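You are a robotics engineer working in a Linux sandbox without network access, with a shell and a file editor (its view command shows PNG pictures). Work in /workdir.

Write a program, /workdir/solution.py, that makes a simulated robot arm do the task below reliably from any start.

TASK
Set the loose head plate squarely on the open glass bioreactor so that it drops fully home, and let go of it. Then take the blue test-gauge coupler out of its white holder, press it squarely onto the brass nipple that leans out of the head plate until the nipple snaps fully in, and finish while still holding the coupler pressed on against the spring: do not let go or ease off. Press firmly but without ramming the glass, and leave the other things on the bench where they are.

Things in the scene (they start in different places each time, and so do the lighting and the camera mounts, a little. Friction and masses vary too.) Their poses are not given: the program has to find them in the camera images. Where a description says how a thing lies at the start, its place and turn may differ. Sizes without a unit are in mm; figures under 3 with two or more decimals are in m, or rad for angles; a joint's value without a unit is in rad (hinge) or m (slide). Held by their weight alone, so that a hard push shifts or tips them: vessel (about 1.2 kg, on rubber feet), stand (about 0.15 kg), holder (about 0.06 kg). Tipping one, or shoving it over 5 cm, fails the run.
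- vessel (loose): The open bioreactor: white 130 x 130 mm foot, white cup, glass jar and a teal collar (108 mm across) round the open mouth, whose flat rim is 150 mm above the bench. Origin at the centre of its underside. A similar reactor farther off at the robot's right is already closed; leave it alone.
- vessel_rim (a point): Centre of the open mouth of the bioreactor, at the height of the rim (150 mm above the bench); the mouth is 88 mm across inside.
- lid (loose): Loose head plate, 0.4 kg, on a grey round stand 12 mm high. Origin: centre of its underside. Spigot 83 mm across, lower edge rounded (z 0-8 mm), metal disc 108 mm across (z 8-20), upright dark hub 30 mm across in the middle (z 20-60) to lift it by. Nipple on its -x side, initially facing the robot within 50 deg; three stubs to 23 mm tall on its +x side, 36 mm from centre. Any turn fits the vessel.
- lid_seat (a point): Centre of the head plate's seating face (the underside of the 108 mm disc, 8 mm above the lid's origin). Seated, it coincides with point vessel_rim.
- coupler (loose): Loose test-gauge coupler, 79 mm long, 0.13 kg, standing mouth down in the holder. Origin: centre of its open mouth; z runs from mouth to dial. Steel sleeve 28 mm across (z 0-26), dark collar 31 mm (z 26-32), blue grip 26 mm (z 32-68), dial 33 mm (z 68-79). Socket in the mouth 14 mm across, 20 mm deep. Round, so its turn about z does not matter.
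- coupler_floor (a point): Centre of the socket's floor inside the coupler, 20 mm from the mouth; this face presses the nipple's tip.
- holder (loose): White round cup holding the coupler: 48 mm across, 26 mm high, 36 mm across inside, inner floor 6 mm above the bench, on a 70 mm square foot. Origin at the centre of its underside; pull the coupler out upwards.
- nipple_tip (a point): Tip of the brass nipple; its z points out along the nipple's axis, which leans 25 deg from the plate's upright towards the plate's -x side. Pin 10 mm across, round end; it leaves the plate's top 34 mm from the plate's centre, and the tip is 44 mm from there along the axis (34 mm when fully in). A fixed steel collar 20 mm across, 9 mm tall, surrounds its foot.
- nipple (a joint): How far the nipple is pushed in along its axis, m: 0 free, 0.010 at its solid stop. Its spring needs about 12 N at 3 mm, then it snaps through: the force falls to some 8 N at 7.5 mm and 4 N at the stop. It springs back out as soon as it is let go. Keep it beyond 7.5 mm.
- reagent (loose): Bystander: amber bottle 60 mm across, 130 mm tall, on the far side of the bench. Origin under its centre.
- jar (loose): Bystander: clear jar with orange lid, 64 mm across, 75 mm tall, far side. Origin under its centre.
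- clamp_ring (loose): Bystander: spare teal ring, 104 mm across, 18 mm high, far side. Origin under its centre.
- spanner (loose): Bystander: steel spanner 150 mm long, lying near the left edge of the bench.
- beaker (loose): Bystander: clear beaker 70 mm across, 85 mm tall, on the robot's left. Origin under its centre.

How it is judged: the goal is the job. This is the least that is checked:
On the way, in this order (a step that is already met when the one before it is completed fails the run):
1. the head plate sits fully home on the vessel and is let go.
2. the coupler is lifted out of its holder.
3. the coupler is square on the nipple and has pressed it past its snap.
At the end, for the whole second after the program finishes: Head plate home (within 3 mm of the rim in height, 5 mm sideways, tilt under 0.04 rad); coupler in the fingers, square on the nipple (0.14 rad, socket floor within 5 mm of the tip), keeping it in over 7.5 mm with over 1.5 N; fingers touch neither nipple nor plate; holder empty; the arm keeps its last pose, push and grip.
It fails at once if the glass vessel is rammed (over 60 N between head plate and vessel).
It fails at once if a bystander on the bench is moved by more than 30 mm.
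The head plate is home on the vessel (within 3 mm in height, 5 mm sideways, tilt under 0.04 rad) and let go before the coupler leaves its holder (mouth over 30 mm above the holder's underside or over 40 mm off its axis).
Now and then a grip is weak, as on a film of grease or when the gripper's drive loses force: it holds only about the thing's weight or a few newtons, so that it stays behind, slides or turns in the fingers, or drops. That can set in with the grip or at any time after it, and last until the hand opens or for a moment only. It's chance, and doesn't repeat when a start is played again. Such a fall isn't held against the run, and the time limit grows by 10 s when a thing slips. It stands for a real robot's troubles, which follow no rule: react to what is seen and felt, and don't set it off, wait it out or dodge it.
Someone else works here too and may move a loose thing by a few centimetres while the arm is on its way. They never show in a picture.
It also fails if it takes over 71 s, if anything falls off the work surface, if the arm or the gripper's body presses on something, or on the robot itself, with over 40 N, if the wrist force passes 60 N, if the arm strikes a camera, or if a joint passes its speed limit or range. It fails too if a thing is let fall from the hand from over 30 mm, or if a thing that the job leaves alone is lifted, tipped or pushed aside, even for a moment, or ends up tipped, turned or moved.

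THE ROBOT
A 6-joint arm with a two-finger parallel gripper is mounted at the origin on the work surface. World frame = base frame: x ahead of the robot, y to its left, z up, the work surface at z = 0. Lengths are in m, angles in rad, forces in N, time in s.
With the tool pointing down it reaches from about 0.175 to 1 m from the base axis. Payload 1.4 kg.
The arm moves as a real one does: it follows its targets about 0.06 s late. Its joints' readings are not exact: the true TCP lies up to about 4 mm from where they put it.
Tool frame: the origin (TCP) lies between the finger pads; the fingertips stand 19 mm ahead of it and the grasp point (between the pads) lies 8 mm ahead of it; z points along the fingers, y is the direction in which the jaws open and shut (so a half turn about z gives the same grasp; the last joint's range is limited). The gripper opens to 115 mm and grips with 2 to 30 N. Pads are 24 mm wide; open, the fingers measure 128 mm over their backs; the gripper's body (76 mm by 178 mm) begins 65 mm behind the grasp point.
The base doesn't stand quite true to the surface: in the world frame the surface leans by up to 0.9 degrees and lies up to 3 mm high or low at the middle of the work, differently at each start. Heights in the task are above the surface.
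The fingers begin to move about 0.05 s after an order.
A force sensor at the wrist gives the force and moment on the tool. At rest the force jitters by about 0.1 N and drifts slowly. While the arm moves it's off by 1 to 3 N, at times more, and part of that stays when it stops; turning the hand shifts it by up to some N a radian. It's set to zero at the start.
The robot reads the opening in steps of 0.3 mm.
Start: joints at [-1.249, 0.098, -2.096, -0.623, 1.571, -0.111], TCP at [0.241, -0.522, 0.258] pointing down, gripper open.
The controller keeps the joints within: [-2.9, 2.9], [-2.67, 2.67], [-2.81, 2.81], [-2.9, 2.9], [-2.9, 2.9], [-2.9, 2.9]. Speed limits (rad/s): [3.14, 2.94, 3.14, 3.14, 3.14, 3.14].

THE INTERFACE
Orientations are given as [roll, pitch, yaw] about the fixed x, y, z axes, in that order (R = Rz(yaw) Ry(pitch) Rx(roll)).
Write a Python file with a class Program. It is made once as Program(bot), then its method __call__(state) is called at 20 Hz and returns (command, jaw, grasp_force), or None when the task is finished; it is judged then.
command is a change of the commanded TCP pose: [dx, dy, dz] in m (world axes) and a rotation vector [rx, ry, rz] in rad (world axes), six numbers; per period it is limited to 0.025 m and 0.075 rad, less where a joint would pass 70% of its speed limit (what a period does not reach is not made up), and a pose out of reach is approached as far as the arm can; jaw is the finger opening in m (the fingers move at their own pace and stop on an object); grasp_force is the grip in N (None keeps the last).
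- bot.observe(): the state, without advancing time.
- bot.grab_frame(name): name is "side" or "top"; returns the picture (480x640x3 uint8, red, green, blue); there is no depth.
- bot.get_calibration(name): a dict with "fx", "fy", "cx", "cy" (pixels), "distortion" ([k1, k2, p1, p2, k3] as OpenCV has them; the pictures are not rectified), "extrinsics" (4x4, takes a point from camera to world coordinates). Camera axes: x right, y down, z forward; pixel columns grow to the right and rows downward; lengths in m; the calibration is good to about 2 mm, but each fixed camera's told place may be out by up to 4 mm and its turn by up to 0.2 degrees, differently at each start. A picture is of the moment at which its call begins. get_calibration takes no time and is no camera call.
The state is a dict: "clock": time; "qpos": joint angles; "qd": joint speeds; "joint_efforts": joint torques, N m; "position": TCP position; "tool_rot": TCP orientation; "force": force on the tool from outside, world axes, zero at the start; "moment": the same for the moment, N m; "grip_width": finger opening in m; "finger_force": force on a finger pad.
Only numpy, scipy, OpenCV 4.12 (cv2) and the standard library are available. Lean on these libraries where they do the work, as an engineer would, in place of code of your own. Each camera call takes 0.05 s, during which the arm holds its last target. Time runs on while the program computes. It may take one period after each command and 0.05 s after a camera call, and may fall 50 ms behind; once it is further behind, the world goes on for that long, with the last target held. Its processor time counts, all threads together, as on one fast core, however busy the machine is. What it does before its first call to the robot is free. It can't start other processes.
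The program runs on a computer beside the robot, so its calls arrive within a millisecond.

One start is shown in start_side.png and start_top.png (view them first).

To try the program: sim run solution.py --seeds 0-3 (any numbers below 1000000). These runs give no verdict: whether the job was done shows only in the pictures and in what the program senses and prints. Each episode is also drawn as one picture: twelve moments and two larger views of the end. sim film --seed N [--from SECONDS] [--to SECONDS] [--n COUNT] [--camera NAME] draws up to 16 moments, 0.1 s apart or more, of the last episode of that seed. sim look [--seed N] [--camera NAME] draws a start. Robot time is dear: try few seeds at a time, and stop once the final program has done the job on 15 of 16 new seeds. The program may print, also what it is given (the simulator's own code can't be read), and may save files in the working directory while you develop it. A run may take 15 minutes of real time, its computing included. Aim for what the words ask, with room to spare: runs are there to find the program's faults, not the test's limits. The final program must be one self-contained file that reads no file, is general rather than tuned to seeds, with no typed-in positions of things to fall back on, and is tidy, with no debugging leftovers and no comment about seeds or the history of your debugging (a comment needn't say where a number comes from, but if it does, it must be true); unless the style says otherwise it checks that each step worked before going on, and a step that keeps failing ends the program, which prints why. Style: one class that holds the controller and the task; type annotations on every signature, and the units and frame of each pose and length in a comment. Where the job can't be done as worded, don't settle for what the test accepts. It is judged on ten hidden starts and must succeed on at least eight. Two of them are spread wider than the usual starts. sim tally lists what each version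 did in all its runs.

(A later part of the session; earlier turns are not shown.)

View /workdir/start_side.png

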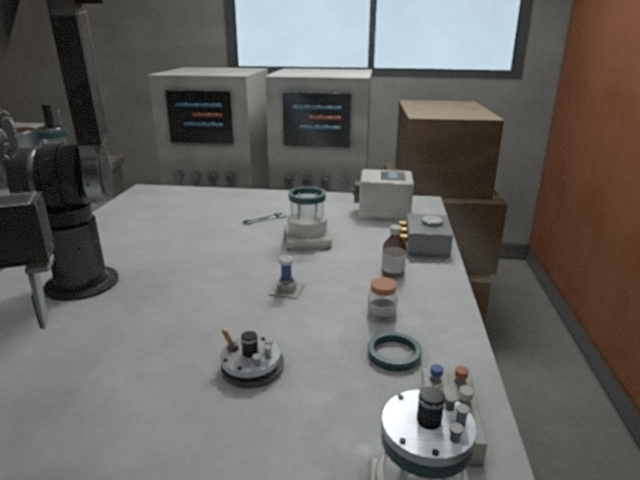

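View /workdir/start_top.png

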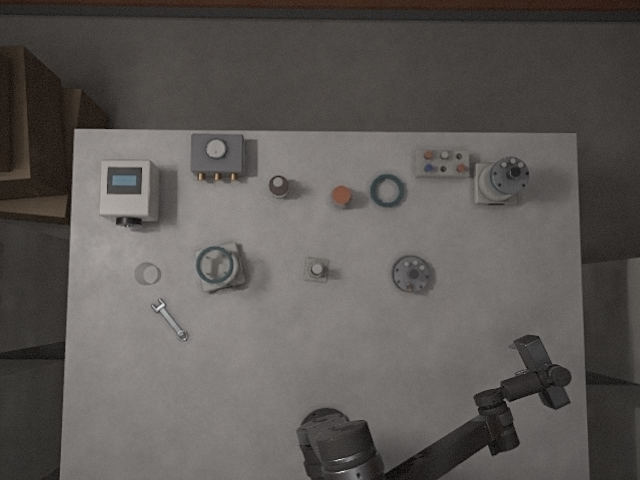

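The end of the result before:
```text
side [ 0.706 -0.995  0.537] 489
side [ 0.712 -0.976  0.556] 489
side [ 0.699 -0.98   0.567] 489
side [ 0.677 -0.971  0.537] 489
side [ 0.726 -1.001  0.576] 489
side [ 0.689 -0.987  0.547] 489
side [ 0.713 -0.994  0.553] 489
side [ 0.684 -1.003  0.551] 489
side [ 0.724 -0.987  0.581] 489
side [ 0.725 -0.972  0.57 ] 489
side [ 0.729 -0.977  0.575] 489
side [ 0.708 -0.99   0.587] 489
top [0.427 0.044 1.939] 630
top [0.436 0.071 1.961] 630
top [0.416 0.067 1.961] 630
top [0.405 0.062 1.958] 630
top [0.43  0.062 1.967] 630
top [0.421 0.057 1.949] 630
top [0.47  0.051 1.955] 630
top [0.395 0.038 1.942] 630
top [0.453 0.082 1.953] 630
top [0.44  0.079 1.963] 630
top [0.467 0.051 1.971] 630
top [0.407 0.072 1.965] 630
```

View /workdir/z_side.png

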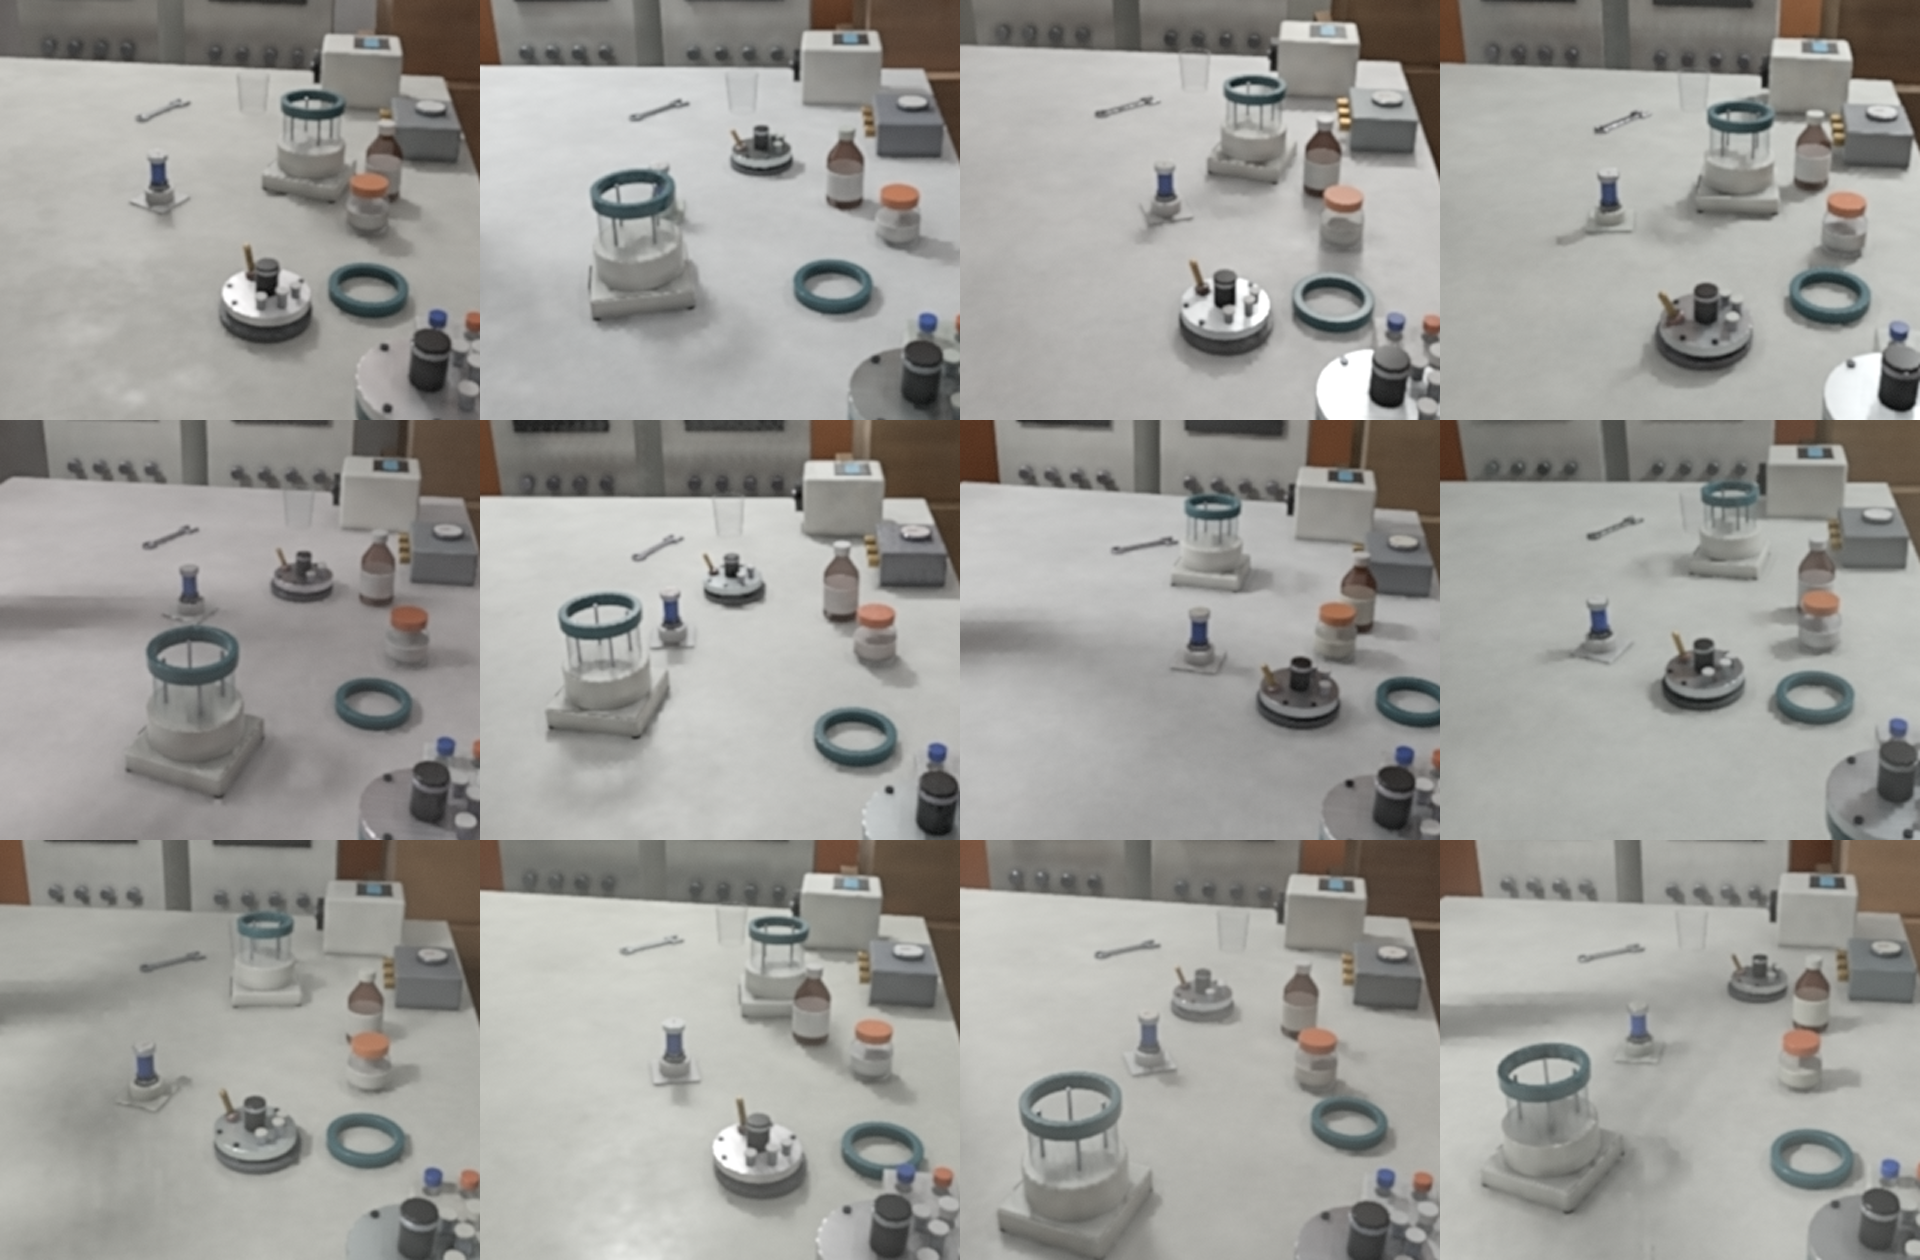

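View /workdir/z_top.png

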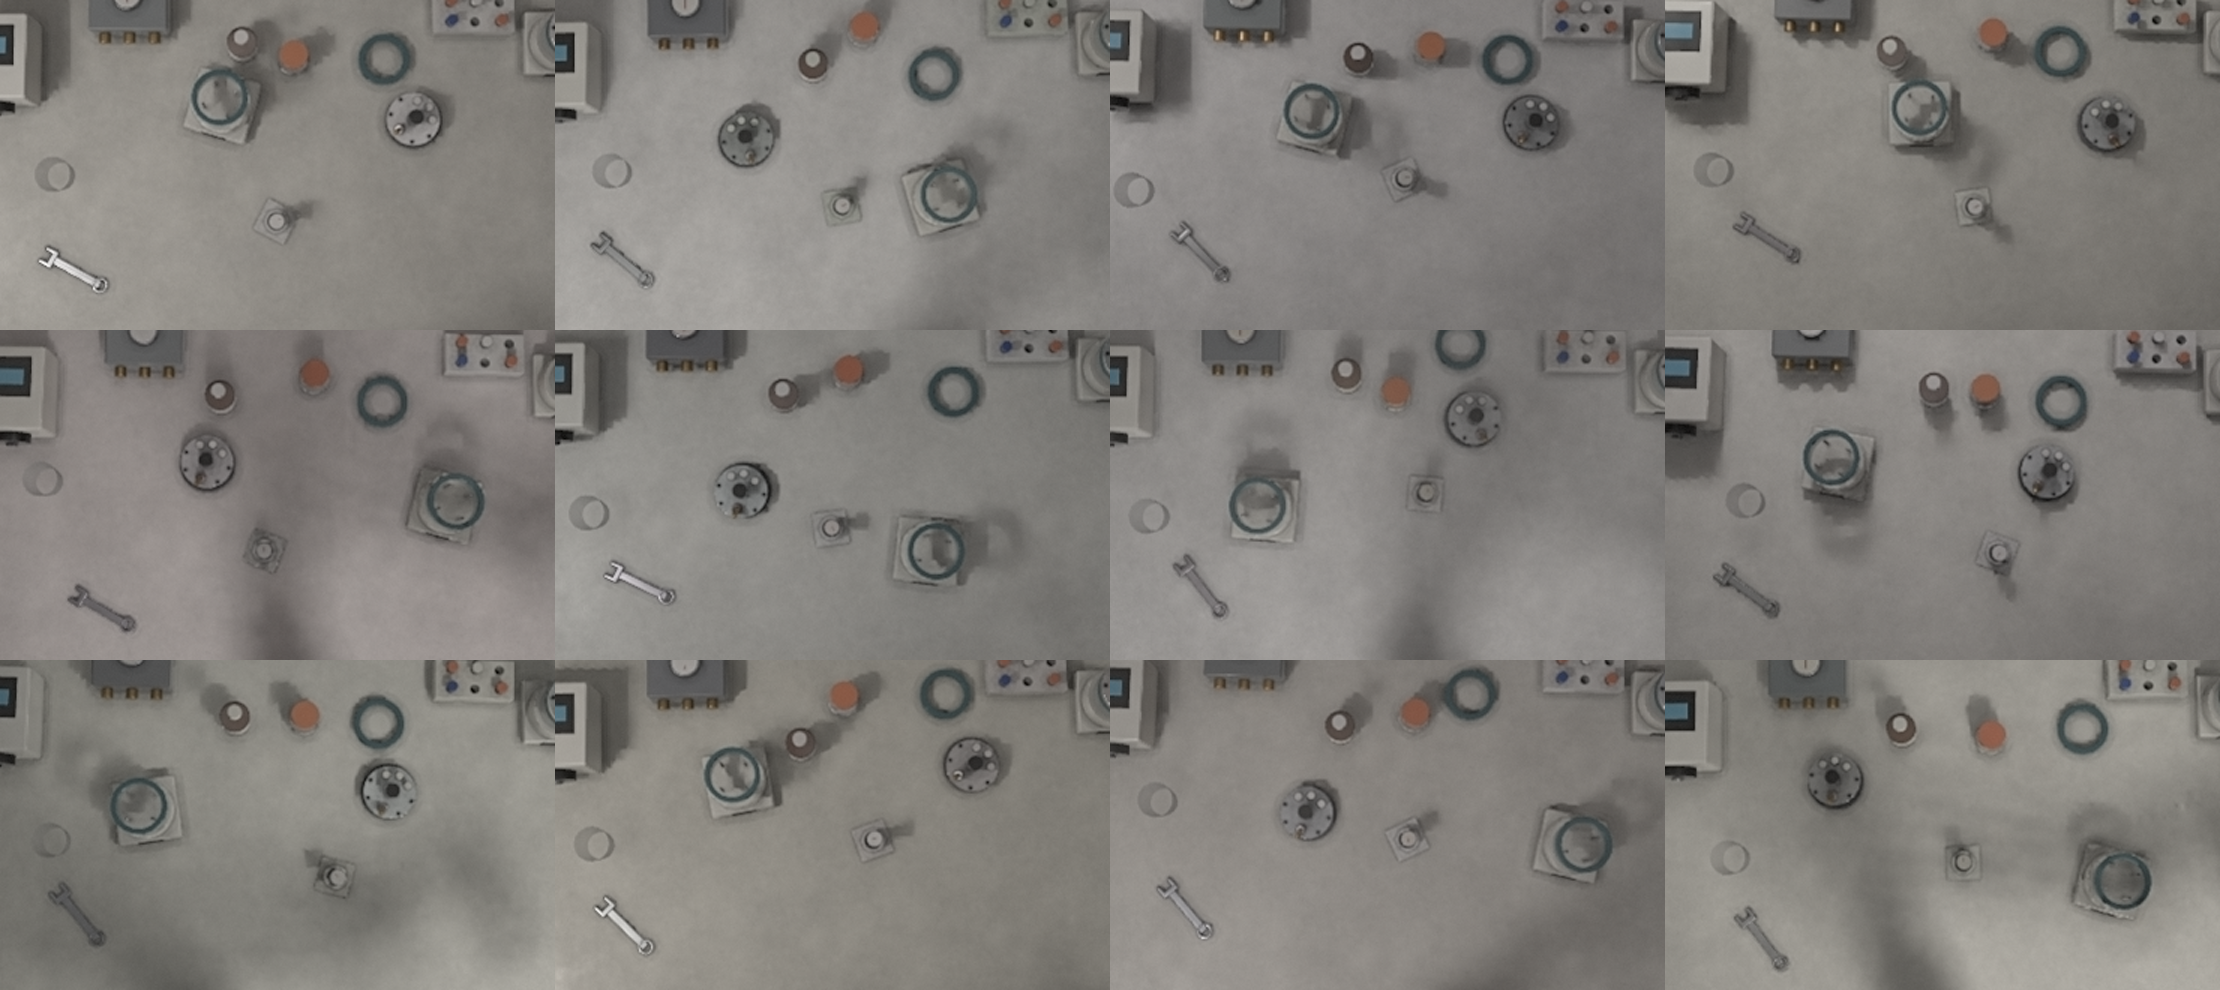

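```bash
cd /workdir; cat > v0.py <<'E'
import cv2,pickle,numpy as np
def load(k):
    d=pickle.load(open(f'data/s{k}.pkl','rb'))
    return {n:(np.mean(d[n],0).astype('f4'),d[n+'_cal']) for n in('side','top')}
def proj(c,P):
    E=c['extrinsics'];q=(P-E[:3,3])@E[:3,:3];u=q[...,:2]/q[...,2:]
    u=u*(1+c['distortion'][0]*(u**2).sum(-1,keepdims=True))
    return u*[c['fx'],c['fy']]+[c['cx'],c['cy']]
def ortho(im,c,xs,ys,z):
    X,Y=np.meshgrid(xs,ys,indexing='ij');uv=proj(c,np.stack([X,Y,X*0+z],-1)).astype('f4')
    return cv2.remap(im,uv,None,cv2.INTER_CUBIC)
if __name__=='__main__':
    # hand-picked from the montage
    L=[(413,120),(748,137),(1531,122),(2107,122),(208,462),(741,490),(1473,418),(2047,472),(388,790),(972,764),(1308,812),(1835,780)]
    C=[(276,220),(842,206),(1405,178),(1975,207),(264,550),(831,527),(1426,492),(1999,553),(337,878),(874,839),(1408,839),(1963,861)]
    V=[(219,96),(949,194),(1311,110),(1919,107),(455,501),(937,551),(1257,505),(1831,457),(139,805),(732,773),(1584,844),(2121,881)]
    out={}
    for nm,LL,z in(('lid',L,.032),('cou',C,.085),('ves',V,.15)):
        T=[];S=[];out[nm]=[]
        for k in range(12):
            D=load(k);im,c=D['top'];u=LL[k][0]%555/1.5+130;v=LL[k][1]%330/1.5+150
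            E=c['extrinsics'];r=E[:3,:3]@[(u-c['cx'])/c['fx'],(v-c['cy'])/c['fy'],1];p=E[:3,3]+r*(z-E[2,3])/r[2];out[nm].append(p)
            g=np.linspace(.075,-.075,300);o=ortho(im,c,p[0]+g,p[1]+g,z);T.append(o*170/np.median(o))
            im,c=D['side'];uv=proj(c,p);s=np.linalg.norm(p-c['extrinsics'][:3,3])/c['fx']
            X,Y=np.meshgrid(uv[0]-g/s,uv[1]-g/s+(.02/s if nm=='cou' else 0));S.append(cv2.remap(im,X.astype('f4'),Y.astype('f4'),cv2.INTER_CUBIC))
        print(nm,np.round(out[nm],3)[:,:2].tolist())
        cv2.imwrite(f'z_{nm}.png',np.vstack([np.hstack(A[i:i+6]) for i in(0,6) for A in (T,S)])[...,::-1].clip(0,255).astype('u1'))
    pickle.dump(out,open('hand.pkl','wb'))
E
python3 v0.py
```

View /workdir/z_lid.png

View /workdir/z_cou.png

View /workdir/z_ves.png

```text
lid [[0.624, -0.233], [0.592, 0.229], [0.63, -0.253], [0.608, -0.269], [0.603, 0.203], [0.535, 0.231], [0.697, -0.137], [0.584, -0.147], [0.607, -0.19], [0.657, -0.241], [0.532, 0.201], [0.623, 0.284]]
cou [[0.424, 0.046], [0.447, 0.041], [0.509, 0.006], [0.428, -0.001], [0.424, 0.085], [0.457, 0.05], [0.543, -0.039], [0.417, -0.051], [0.427, -0.085], [0.507, -0.032], [0.481, -0.004], [0.454, 0.023]]
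ves [[0.66, 0.153], [0.466, -0.163], [0.634, 0.191], [0.617, 0.113], [0.523, -0.282], [0.407, -0.15], [0.511, 0.286], [0.59, 0.277], [0.557, 0.302], [0.639, 0.242], [0.479, -0.341], [0.412, -0.276]]
```

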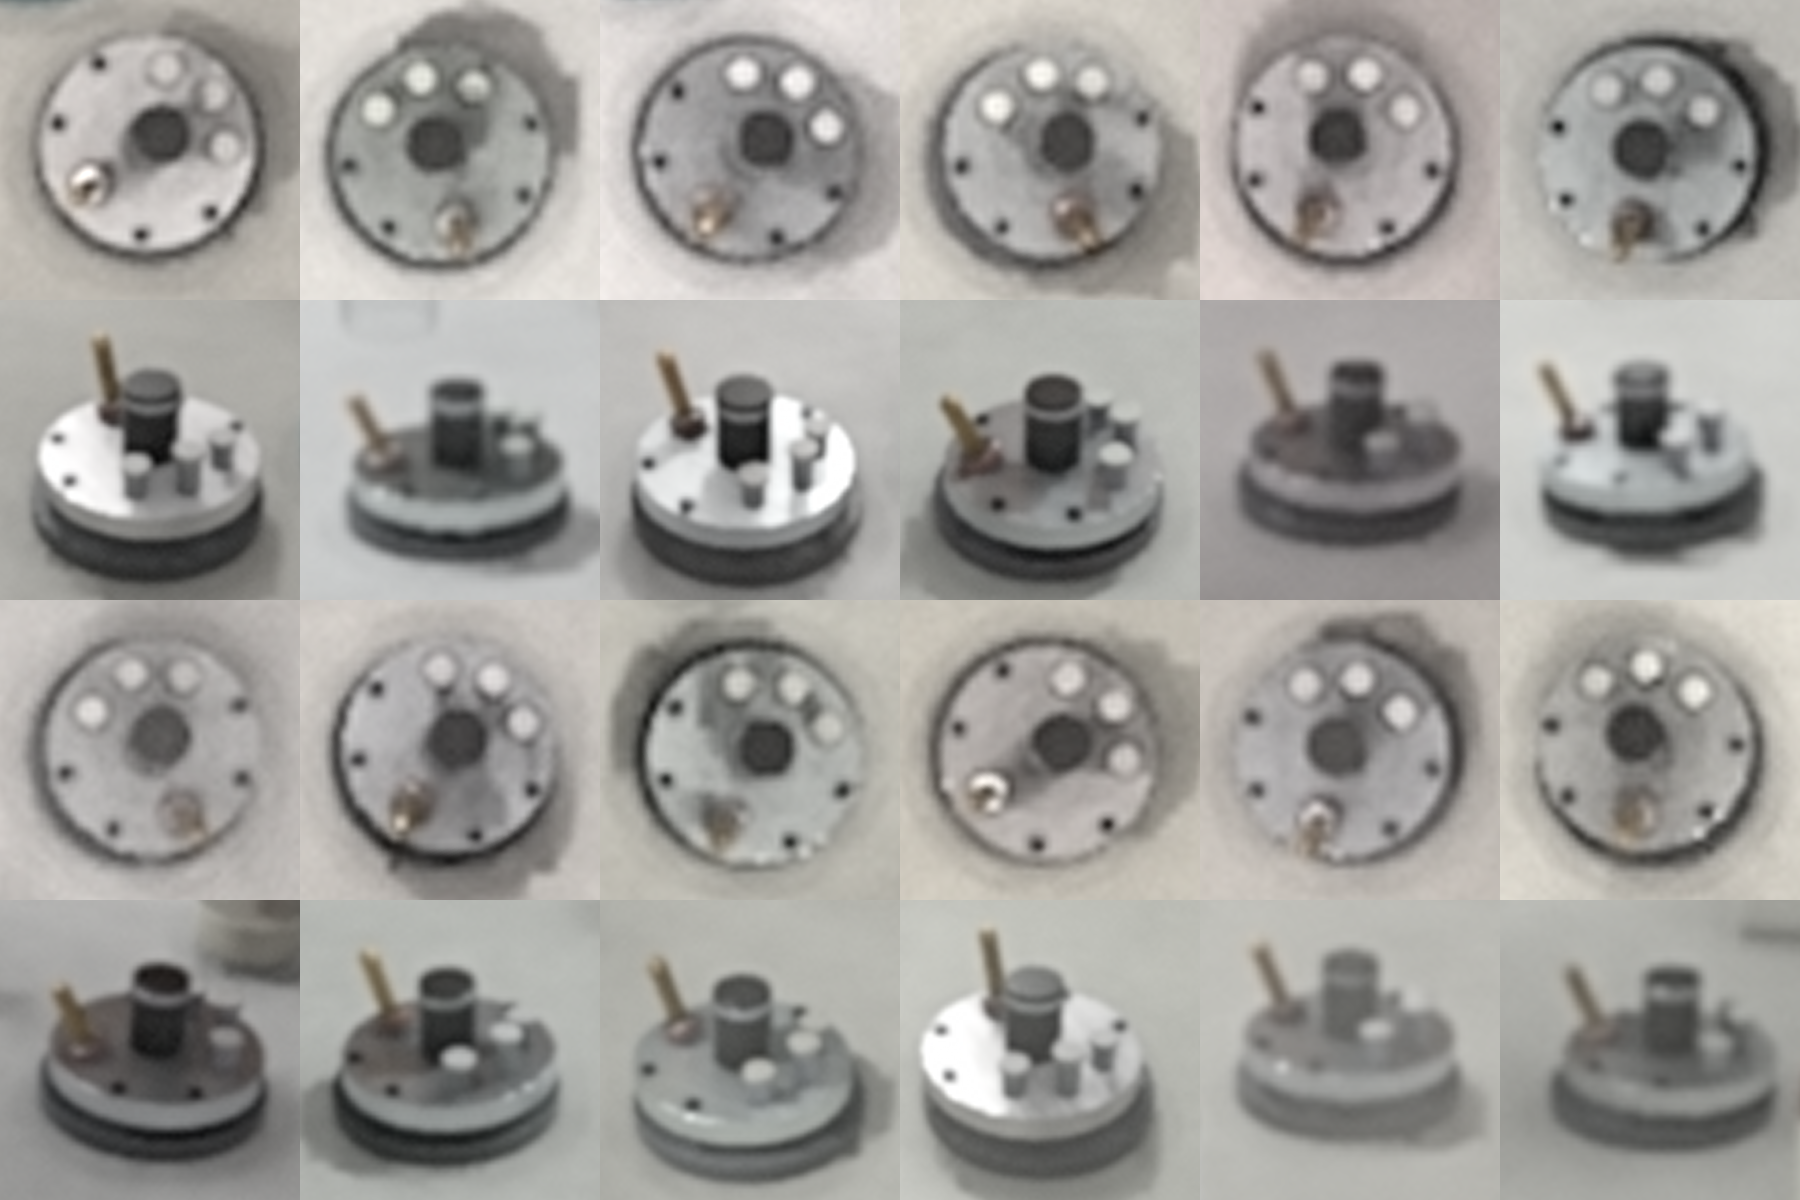

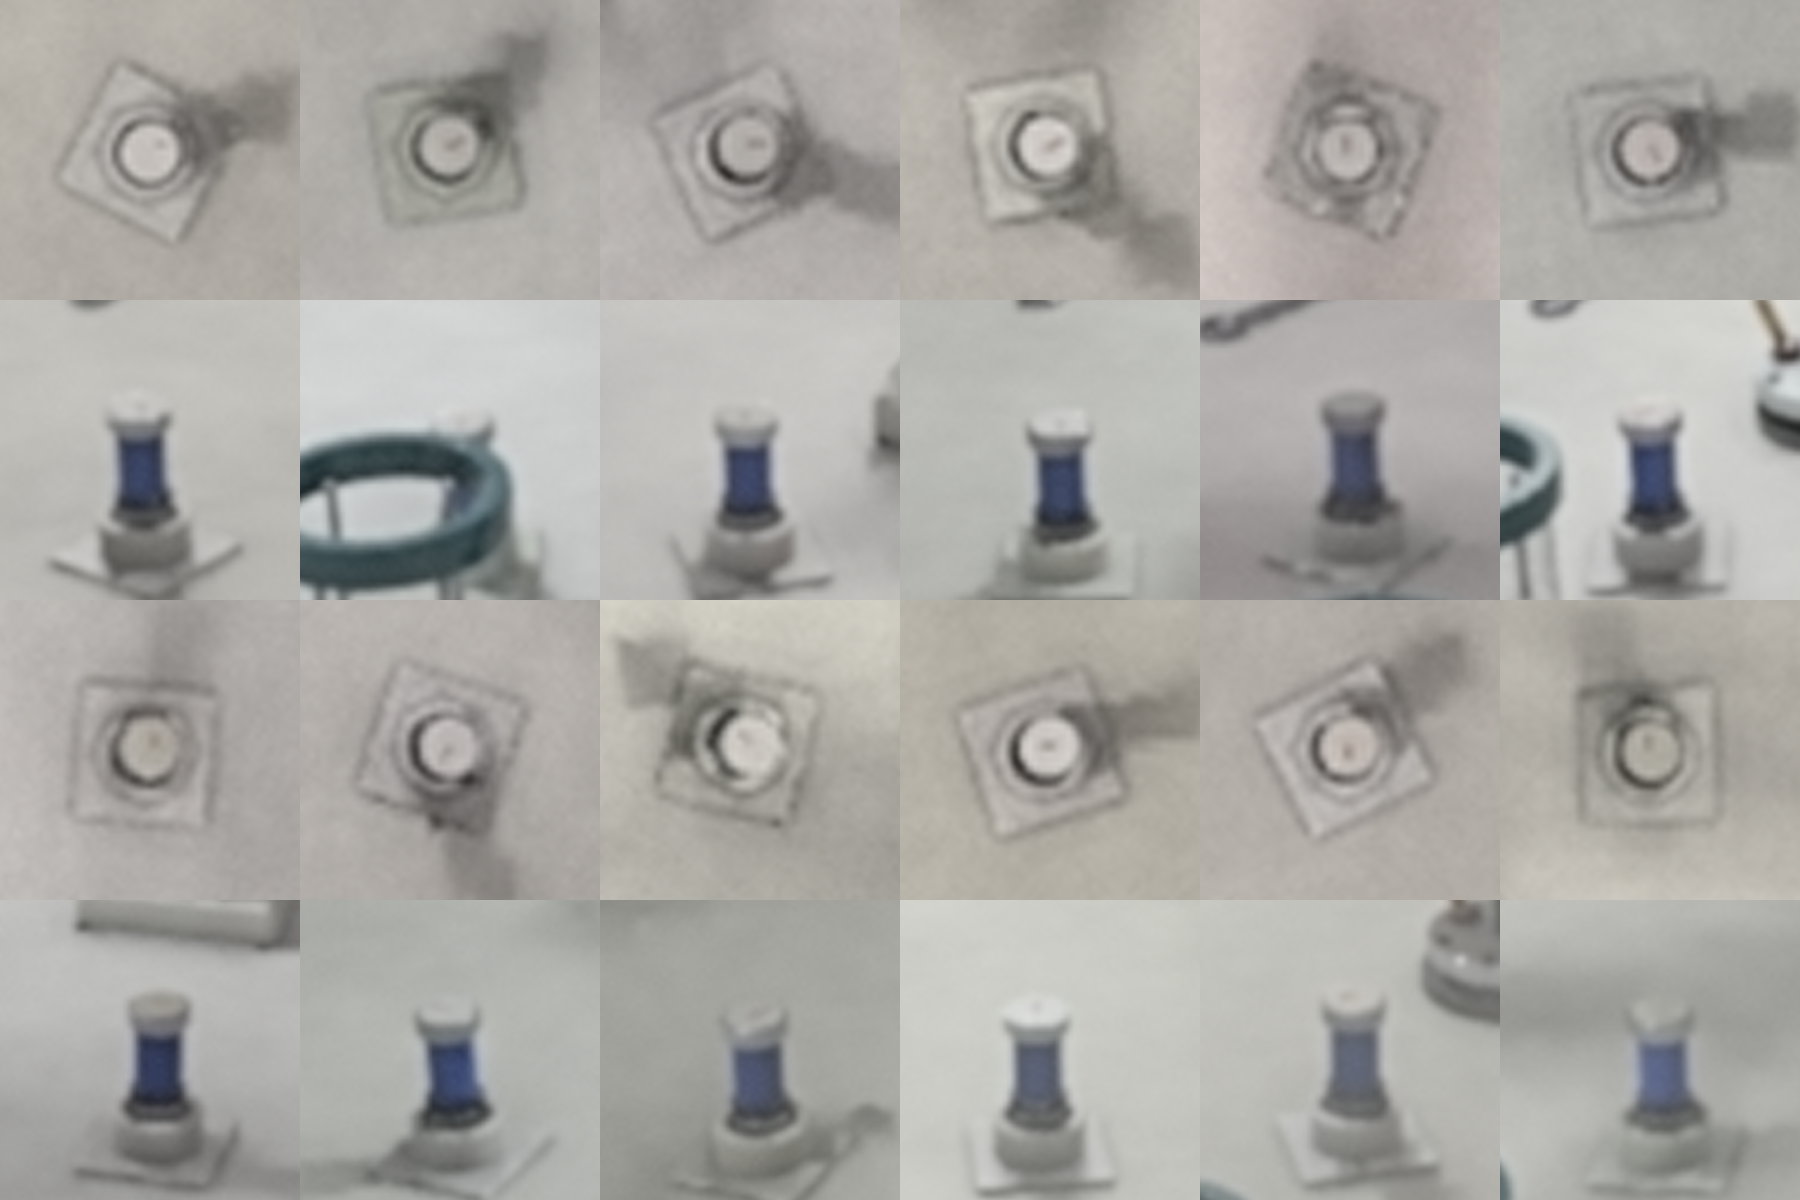

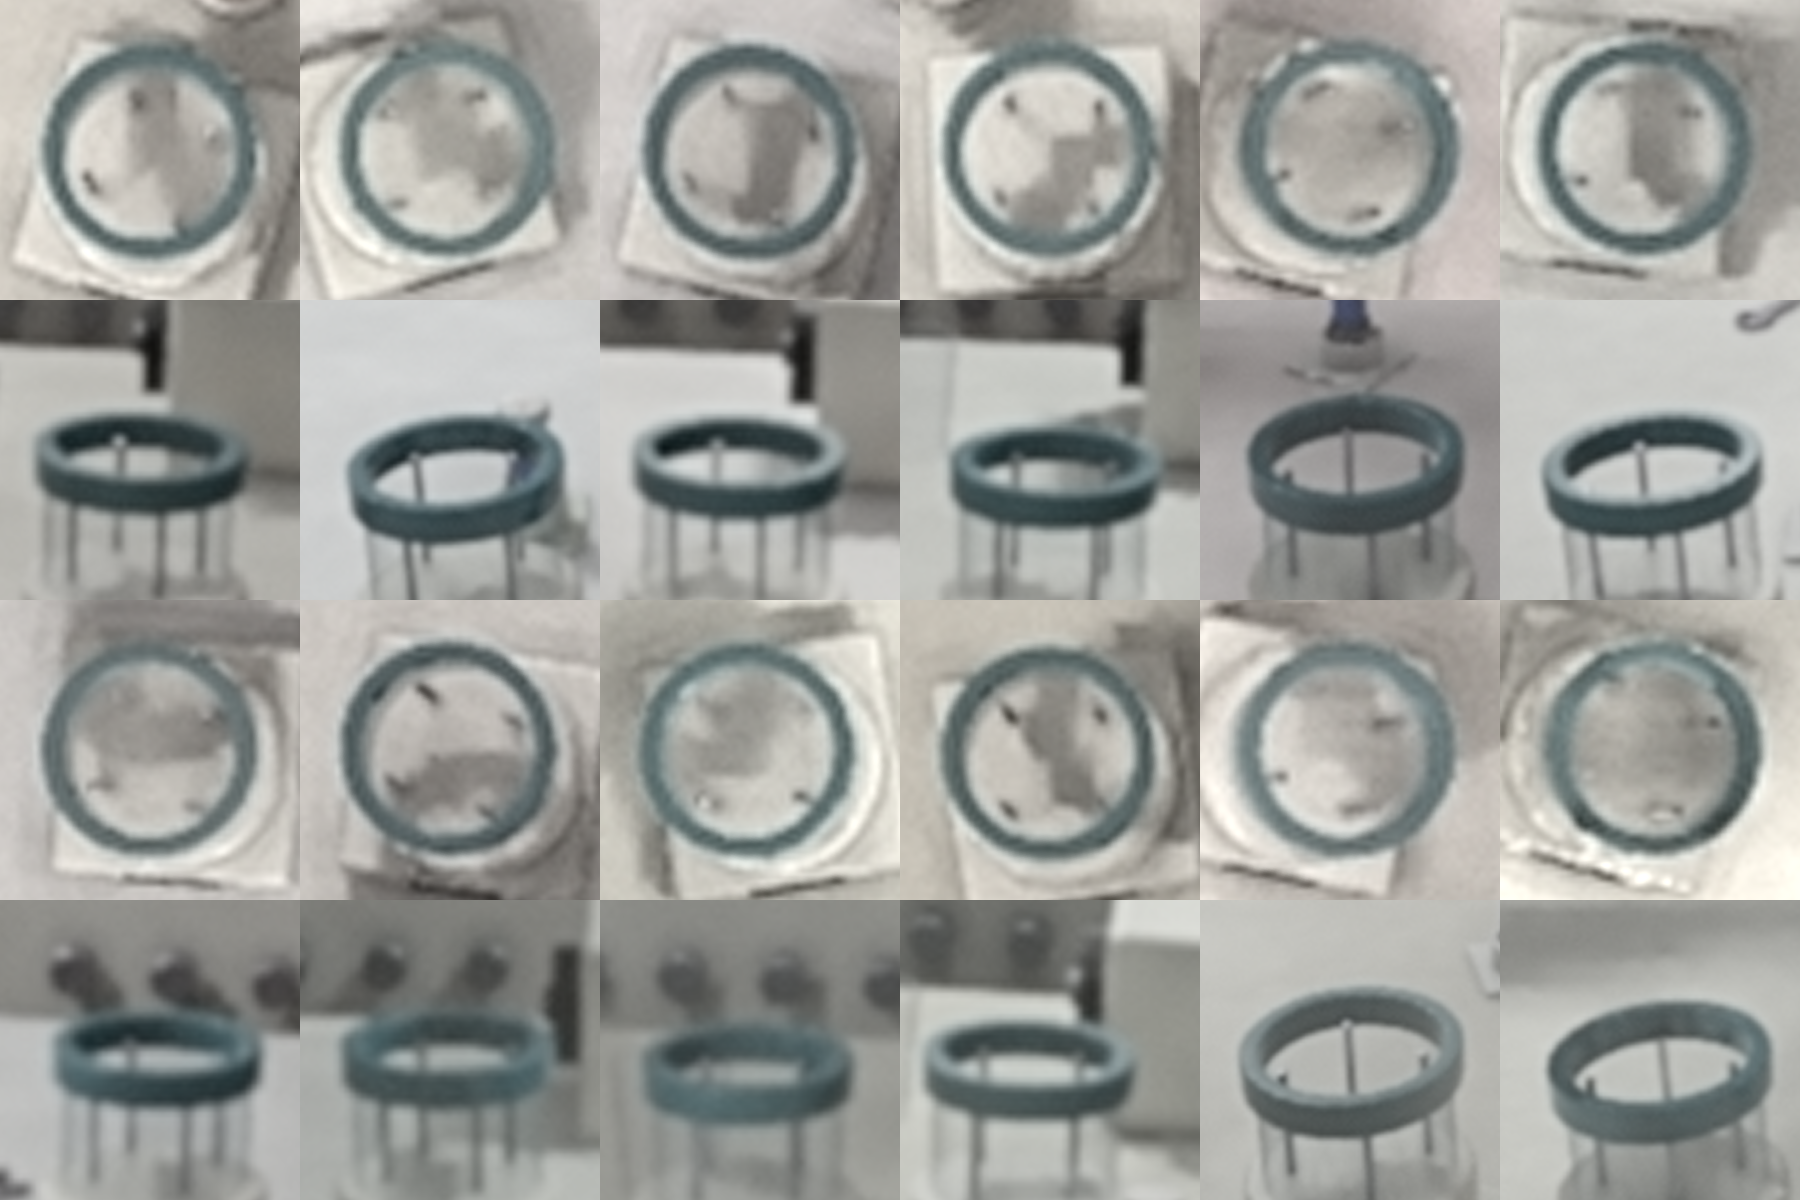

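```bash
cd /workdir; cat > v1.py <<'E'
import cv2,pickle,numpy as np,time
from v0 import load,proj,ortho
from scipy.optimize import least_squares
from scipy.spatial.transform import Rotation as Rot
cv2.setNumThreads(1)
A=np.linspace(0,2*np.pi,32,endpoint=False)
def cyl(layer,side,cap,base,length,dia,axis=(0,0,1)):
    a=np.array(axis,float);u=np.array([0,1.,0]);v=np.cross(u,a)
    c=np.array(base,float)+dia/2*1.003*(np.cos(A)[:,None]*u+np.sin(A)[:,None]*v)
    return layer,side,cap,np.stack([c,c+length*a])/1000
NA=(-np.sin(np.radians(25)),0,np.cos(np.radians(25)))
def lid(g,stand=True):
    m=[cyl(0,1,2,(0,0,-12),12,g[0])] if stand else []
    m+=[cyl(1,3,4,(0,0,8),12,108),cyl(3,5,6,(0,0,20),40,30)]
    for a in g[1:5]: m.append(cyl(2,7,7,(g[5]*np.cos(np.radians(a)),g[5]*np.sin(np.radians(a)),20),g[6],g[7]))
    for a,h in zip(g[8:11],g[11:14]): m.append(cyl(3,8,9,(36*np.cos(np.radians(a)),36*np.sin(np.radians(a)),20),h,g[14]))
    m+=[cyl(2,10,10,(-34,0,20),9,20,NA),cyl(3,11,11,np.array([-34,0,20])+9*np.array(NA),33.5,10,NA)]
    return m
def render(m,c,p,R,box,S=4):
    x0,y0,x1,y1=box;lab=np.zeros(((y1-y0)*S,(x1-x0)*S),'u1')
    W=np.array([k[3] for k in m])@R.T+p
    uv=(((proj(c,W)-[x0,y0]+.5)*S-.5)*16).round().astype('i4')
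    d=np.linalg.norm((W[:,0].mean(1)-c['extrinsics'][:3,3])[:,:2],axis=1)
    for i in sorted(range(len(m)),key=lambda i:(m[i][0],-d[i])):
        cv2.fillConvexPoly(lab,cv2.convexHull(uv[i].reshape(-1,2)),m[i][1],8,4)
        cv2.fillConvexPoly(lab,uv[i,1],m[i][2],8,4)
    return lab
def hp(a): return a-cv2.GaussianBlur(a,(0,0),2.0)
def resid(m,view,p,R,box,sig=.8,show=False):
    im,c=view;lab=render(m,c,p,R,box);x0,y0,x1,y1=box
    M=np.stack([cv2.resize((lab==k).astype('f4'),(x1-x0,y1-y0),interpolation=cv2.INTER_AREA) for k in range(1,lab.max()+1)],-1)
    B=hp(cv2.GaussianBlur(M,(0,0),sig)).reshape(-1,M.shape[-1]);Y=hp(cv2.GaussianBlur(im[y0:y1,x0:x1],(0,0),.5)).reshape(-1,3)
    co=np.linalg.solve(B.T@B+1e-2*np.eye(B.shape[1]),B.T@Y)
    if show: return np.hstack([Y.reshape(y1-y0,-1,3),(B@co).reshape(y1-y0,-1,3),(Y-B@co).reshape(y1-y0,-1,3)])*3+128
    return (Y-B@co).ravel()/np.linalg.norm(Y)
def getbox(m,c,p,pad=6):
    uv=proj(c,np.array([k[3] for k in m])+p).reshape(-1,2);return (*(uv.min(0)-pad).astype(int),*(uv.max(0)+pad+1).astype(int))
def gn(f,x,h,n=8):
    x=np.array(x,float);h=np.array(h,float)
    for i in range(n):
        r=f(x);J=np.stack([(f(x+e)-f(x-e))/2 for e in np.diag(h)],1)
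        s=np.linalg.lstsq(J,-r,rcond=1e-4)[0];x+=np.clip(s,-3,3)*h
    return x,1-(f(x)**2).sum()
Rz=lambda a:Rot.from_euler('z',a).as_matrix()
if __name__=='__main__':
    H=pickle.load(open('hand.pkl','rb'));D=[load(k) for k in range(12)]
    g=np.array([116,100,140,-100,-140,46,3,7,-45,0,45,20,23,20,15.]);P=[]
    for k in range(12):
        p=H['lid'][k].copy();p[2]=.012;m=lid(g);v=D[k]['top'];b=getbox(m,v[1],p)
        x,s=gn(lambda x:resid(m,v,np.r_[x,.012],Rz(0),b),p[:2],[.001]*2,4);p[:2]=x
        ys=np.radians(np.arange(-60,61,5));y=ys[np.argmin([(resid(m,v,p,Rz(y),b)**2).sum() for y in ys])]
        P.append([*p[:2],y,0,.012])
    for it in range(3):
        BX=[]
        for k in range(12):
            m=lid(g);v=D[k]['top'];p=np.r_[P[k][:2],.012];b=getbox(m,v[1],p)
            x,s=gn(lambda x:resid(m,v,np.r_[x[:2],.012],Rz(x[2]),b),P[k][:3],[.0007,.0007,.02],5)
            v=D[k]['side'];b2=getbox(m,v[1],p)
            w,s2=gn(lambda w:resid(m,v,np.r_[x[0]+w[0],x[1],w[1]],Rz(w[2]),b2),[*P[k][3:5],x[2]],[.0007,.0007,.02],8)
            P[k]=[*x,*w];BX.append((b,b2))
            if it==2:print(k,(x[:2]*1e3).round(1),np.degrees([x[2],w[2]]).round(1),(w[:2]*1e3).round(1),round(s,2),round(s2,2))
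        def F(g):
            m=lid(g);return np.concatenate([np.r_[resid(m,D[k]['top'],np.r_[P[k][:2],.012],Rz(P[k][2]),BX[k][0]),resid(m,D[k]['side'],np.r_[P[k][0]+P[k][3],P[k][1],P[k][4]],Rz(P[k][2]),BX[k][1])] for k in range(12)])
        g,s=gn(F,g,np.ones(15),2);print(g.round(1),s)
    for sig in(.6,.7,.8,.9,1,1.1):print(sig,[sum((resid(lid(g),D[k][n],np.r_[P[k][0]+P[k][3]*j,P[k][1],P[k][4] if j else .012],Rz(P[k][2]),BX[k][j],sig)**2).sum() for k in range(12))/12 for j,n in enumerate(('top','side'))])
    T=[np.vstack([cv2.resize(resid(lid(g),D[k][n],np.r_[P[k][0]+P[k][3]*j,P[k][1],P[k][4] if j else .012],Rz(P[k][2]),BX[k][j],show=True),(750,250)) for j,n in enumerate(('top','side'))]) for k in range(4)]
    cv2.imwrite('z.png',np.vstack([np.hstack(T[:2]),np.hstack(T[2:])])[...,::-1].clip(0,255).astype('u1'))
E
time OMP_NUM_THREADS=1 python3 v1.py
```

View /workdir/z.png

```text
[ 115.2   99.7  144.  -100.  -142.1   46.    -0.2    9.6  -43.6   -0.8
   43.    17.8   22.9   17.9   13.5] -10.256816669123978
[ 114.9   98.5  145.1  -98.3 -145.3   46.1   -1.5   12.   -43.3   -1.
   42.7   17.5   22.7   16.7   13.4] -9.920715919951128
0 [ 626.7 -231.7] [-52.6 -53.5] [-2.7  9.4] 0.5 0.52
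1 [590.9 233.8] [13.9 22.7] [ 3.4 12.9] 0.49 0.36
2 [ 631.5 -253.7] [-32.3 -32.3] [-3.9  7.9] 0.66 0.45
3 [ 607.9 -269.3] [15.1 16.1] [1.5 8.2] 0.62 0.42
4 [604.6 206.5] [-20.1 -21.6] [ 0.3 14.8] 0.65 0.72
5 [533.4 230.9] [-11.8 -12.2] [-0.6 14.4] 0.48 0.63
6 [ 698.7 -138.1] [22.4 18.7] [ 1.9 16. ] 0.67 0.48
7 [ 585.3 -146.7] [-31.8 -32.2] [-2.6 12.1] 0.65 0.59
8 [ 604.4 -191.9] [-26.5 -25.8] [0.5 8.1] 0.52 0.53
9 [ 655.9 -239.2] [-55.2 -56. ] [-6.7 10.5] 0.5 0.49
10 [531.6 204.1] [-14.7 -25.1] [-0.9  9. ] 0.58 0.37
11 [626.  286.6] [-6.4 -8.4] [ 6.4 12.2] 0.69 0.7
[ 114.8   98.6  145.2  -99.4 -146.2   45.8   -1.1   13.   -43.4   -1.
   42.4   17.4   22.6   16.6   13.4] -9.904329938164132
0.6 [np.float64(0.4230894126983387), np.float64(0.5298438972665945)]
0.7 [np.float64(0.4166250593942645), np.float64(0.5076802183170214)]
0.8 [np.float64(0.4169641564910411), np.float64(0.4917300050226367)]
0.9 [np.float64(0.42179601190189325), np.float64(0.4799179775288674)]
1 [np.float64(0.4302330521882723), np.float64(0.4715063390397365)]
1.1 [np.float64(0.4418305978712485), np.float64(0.46621546173641226)]

real	0m27.357s
user	0m18.879s
sys	0m8.309s
```

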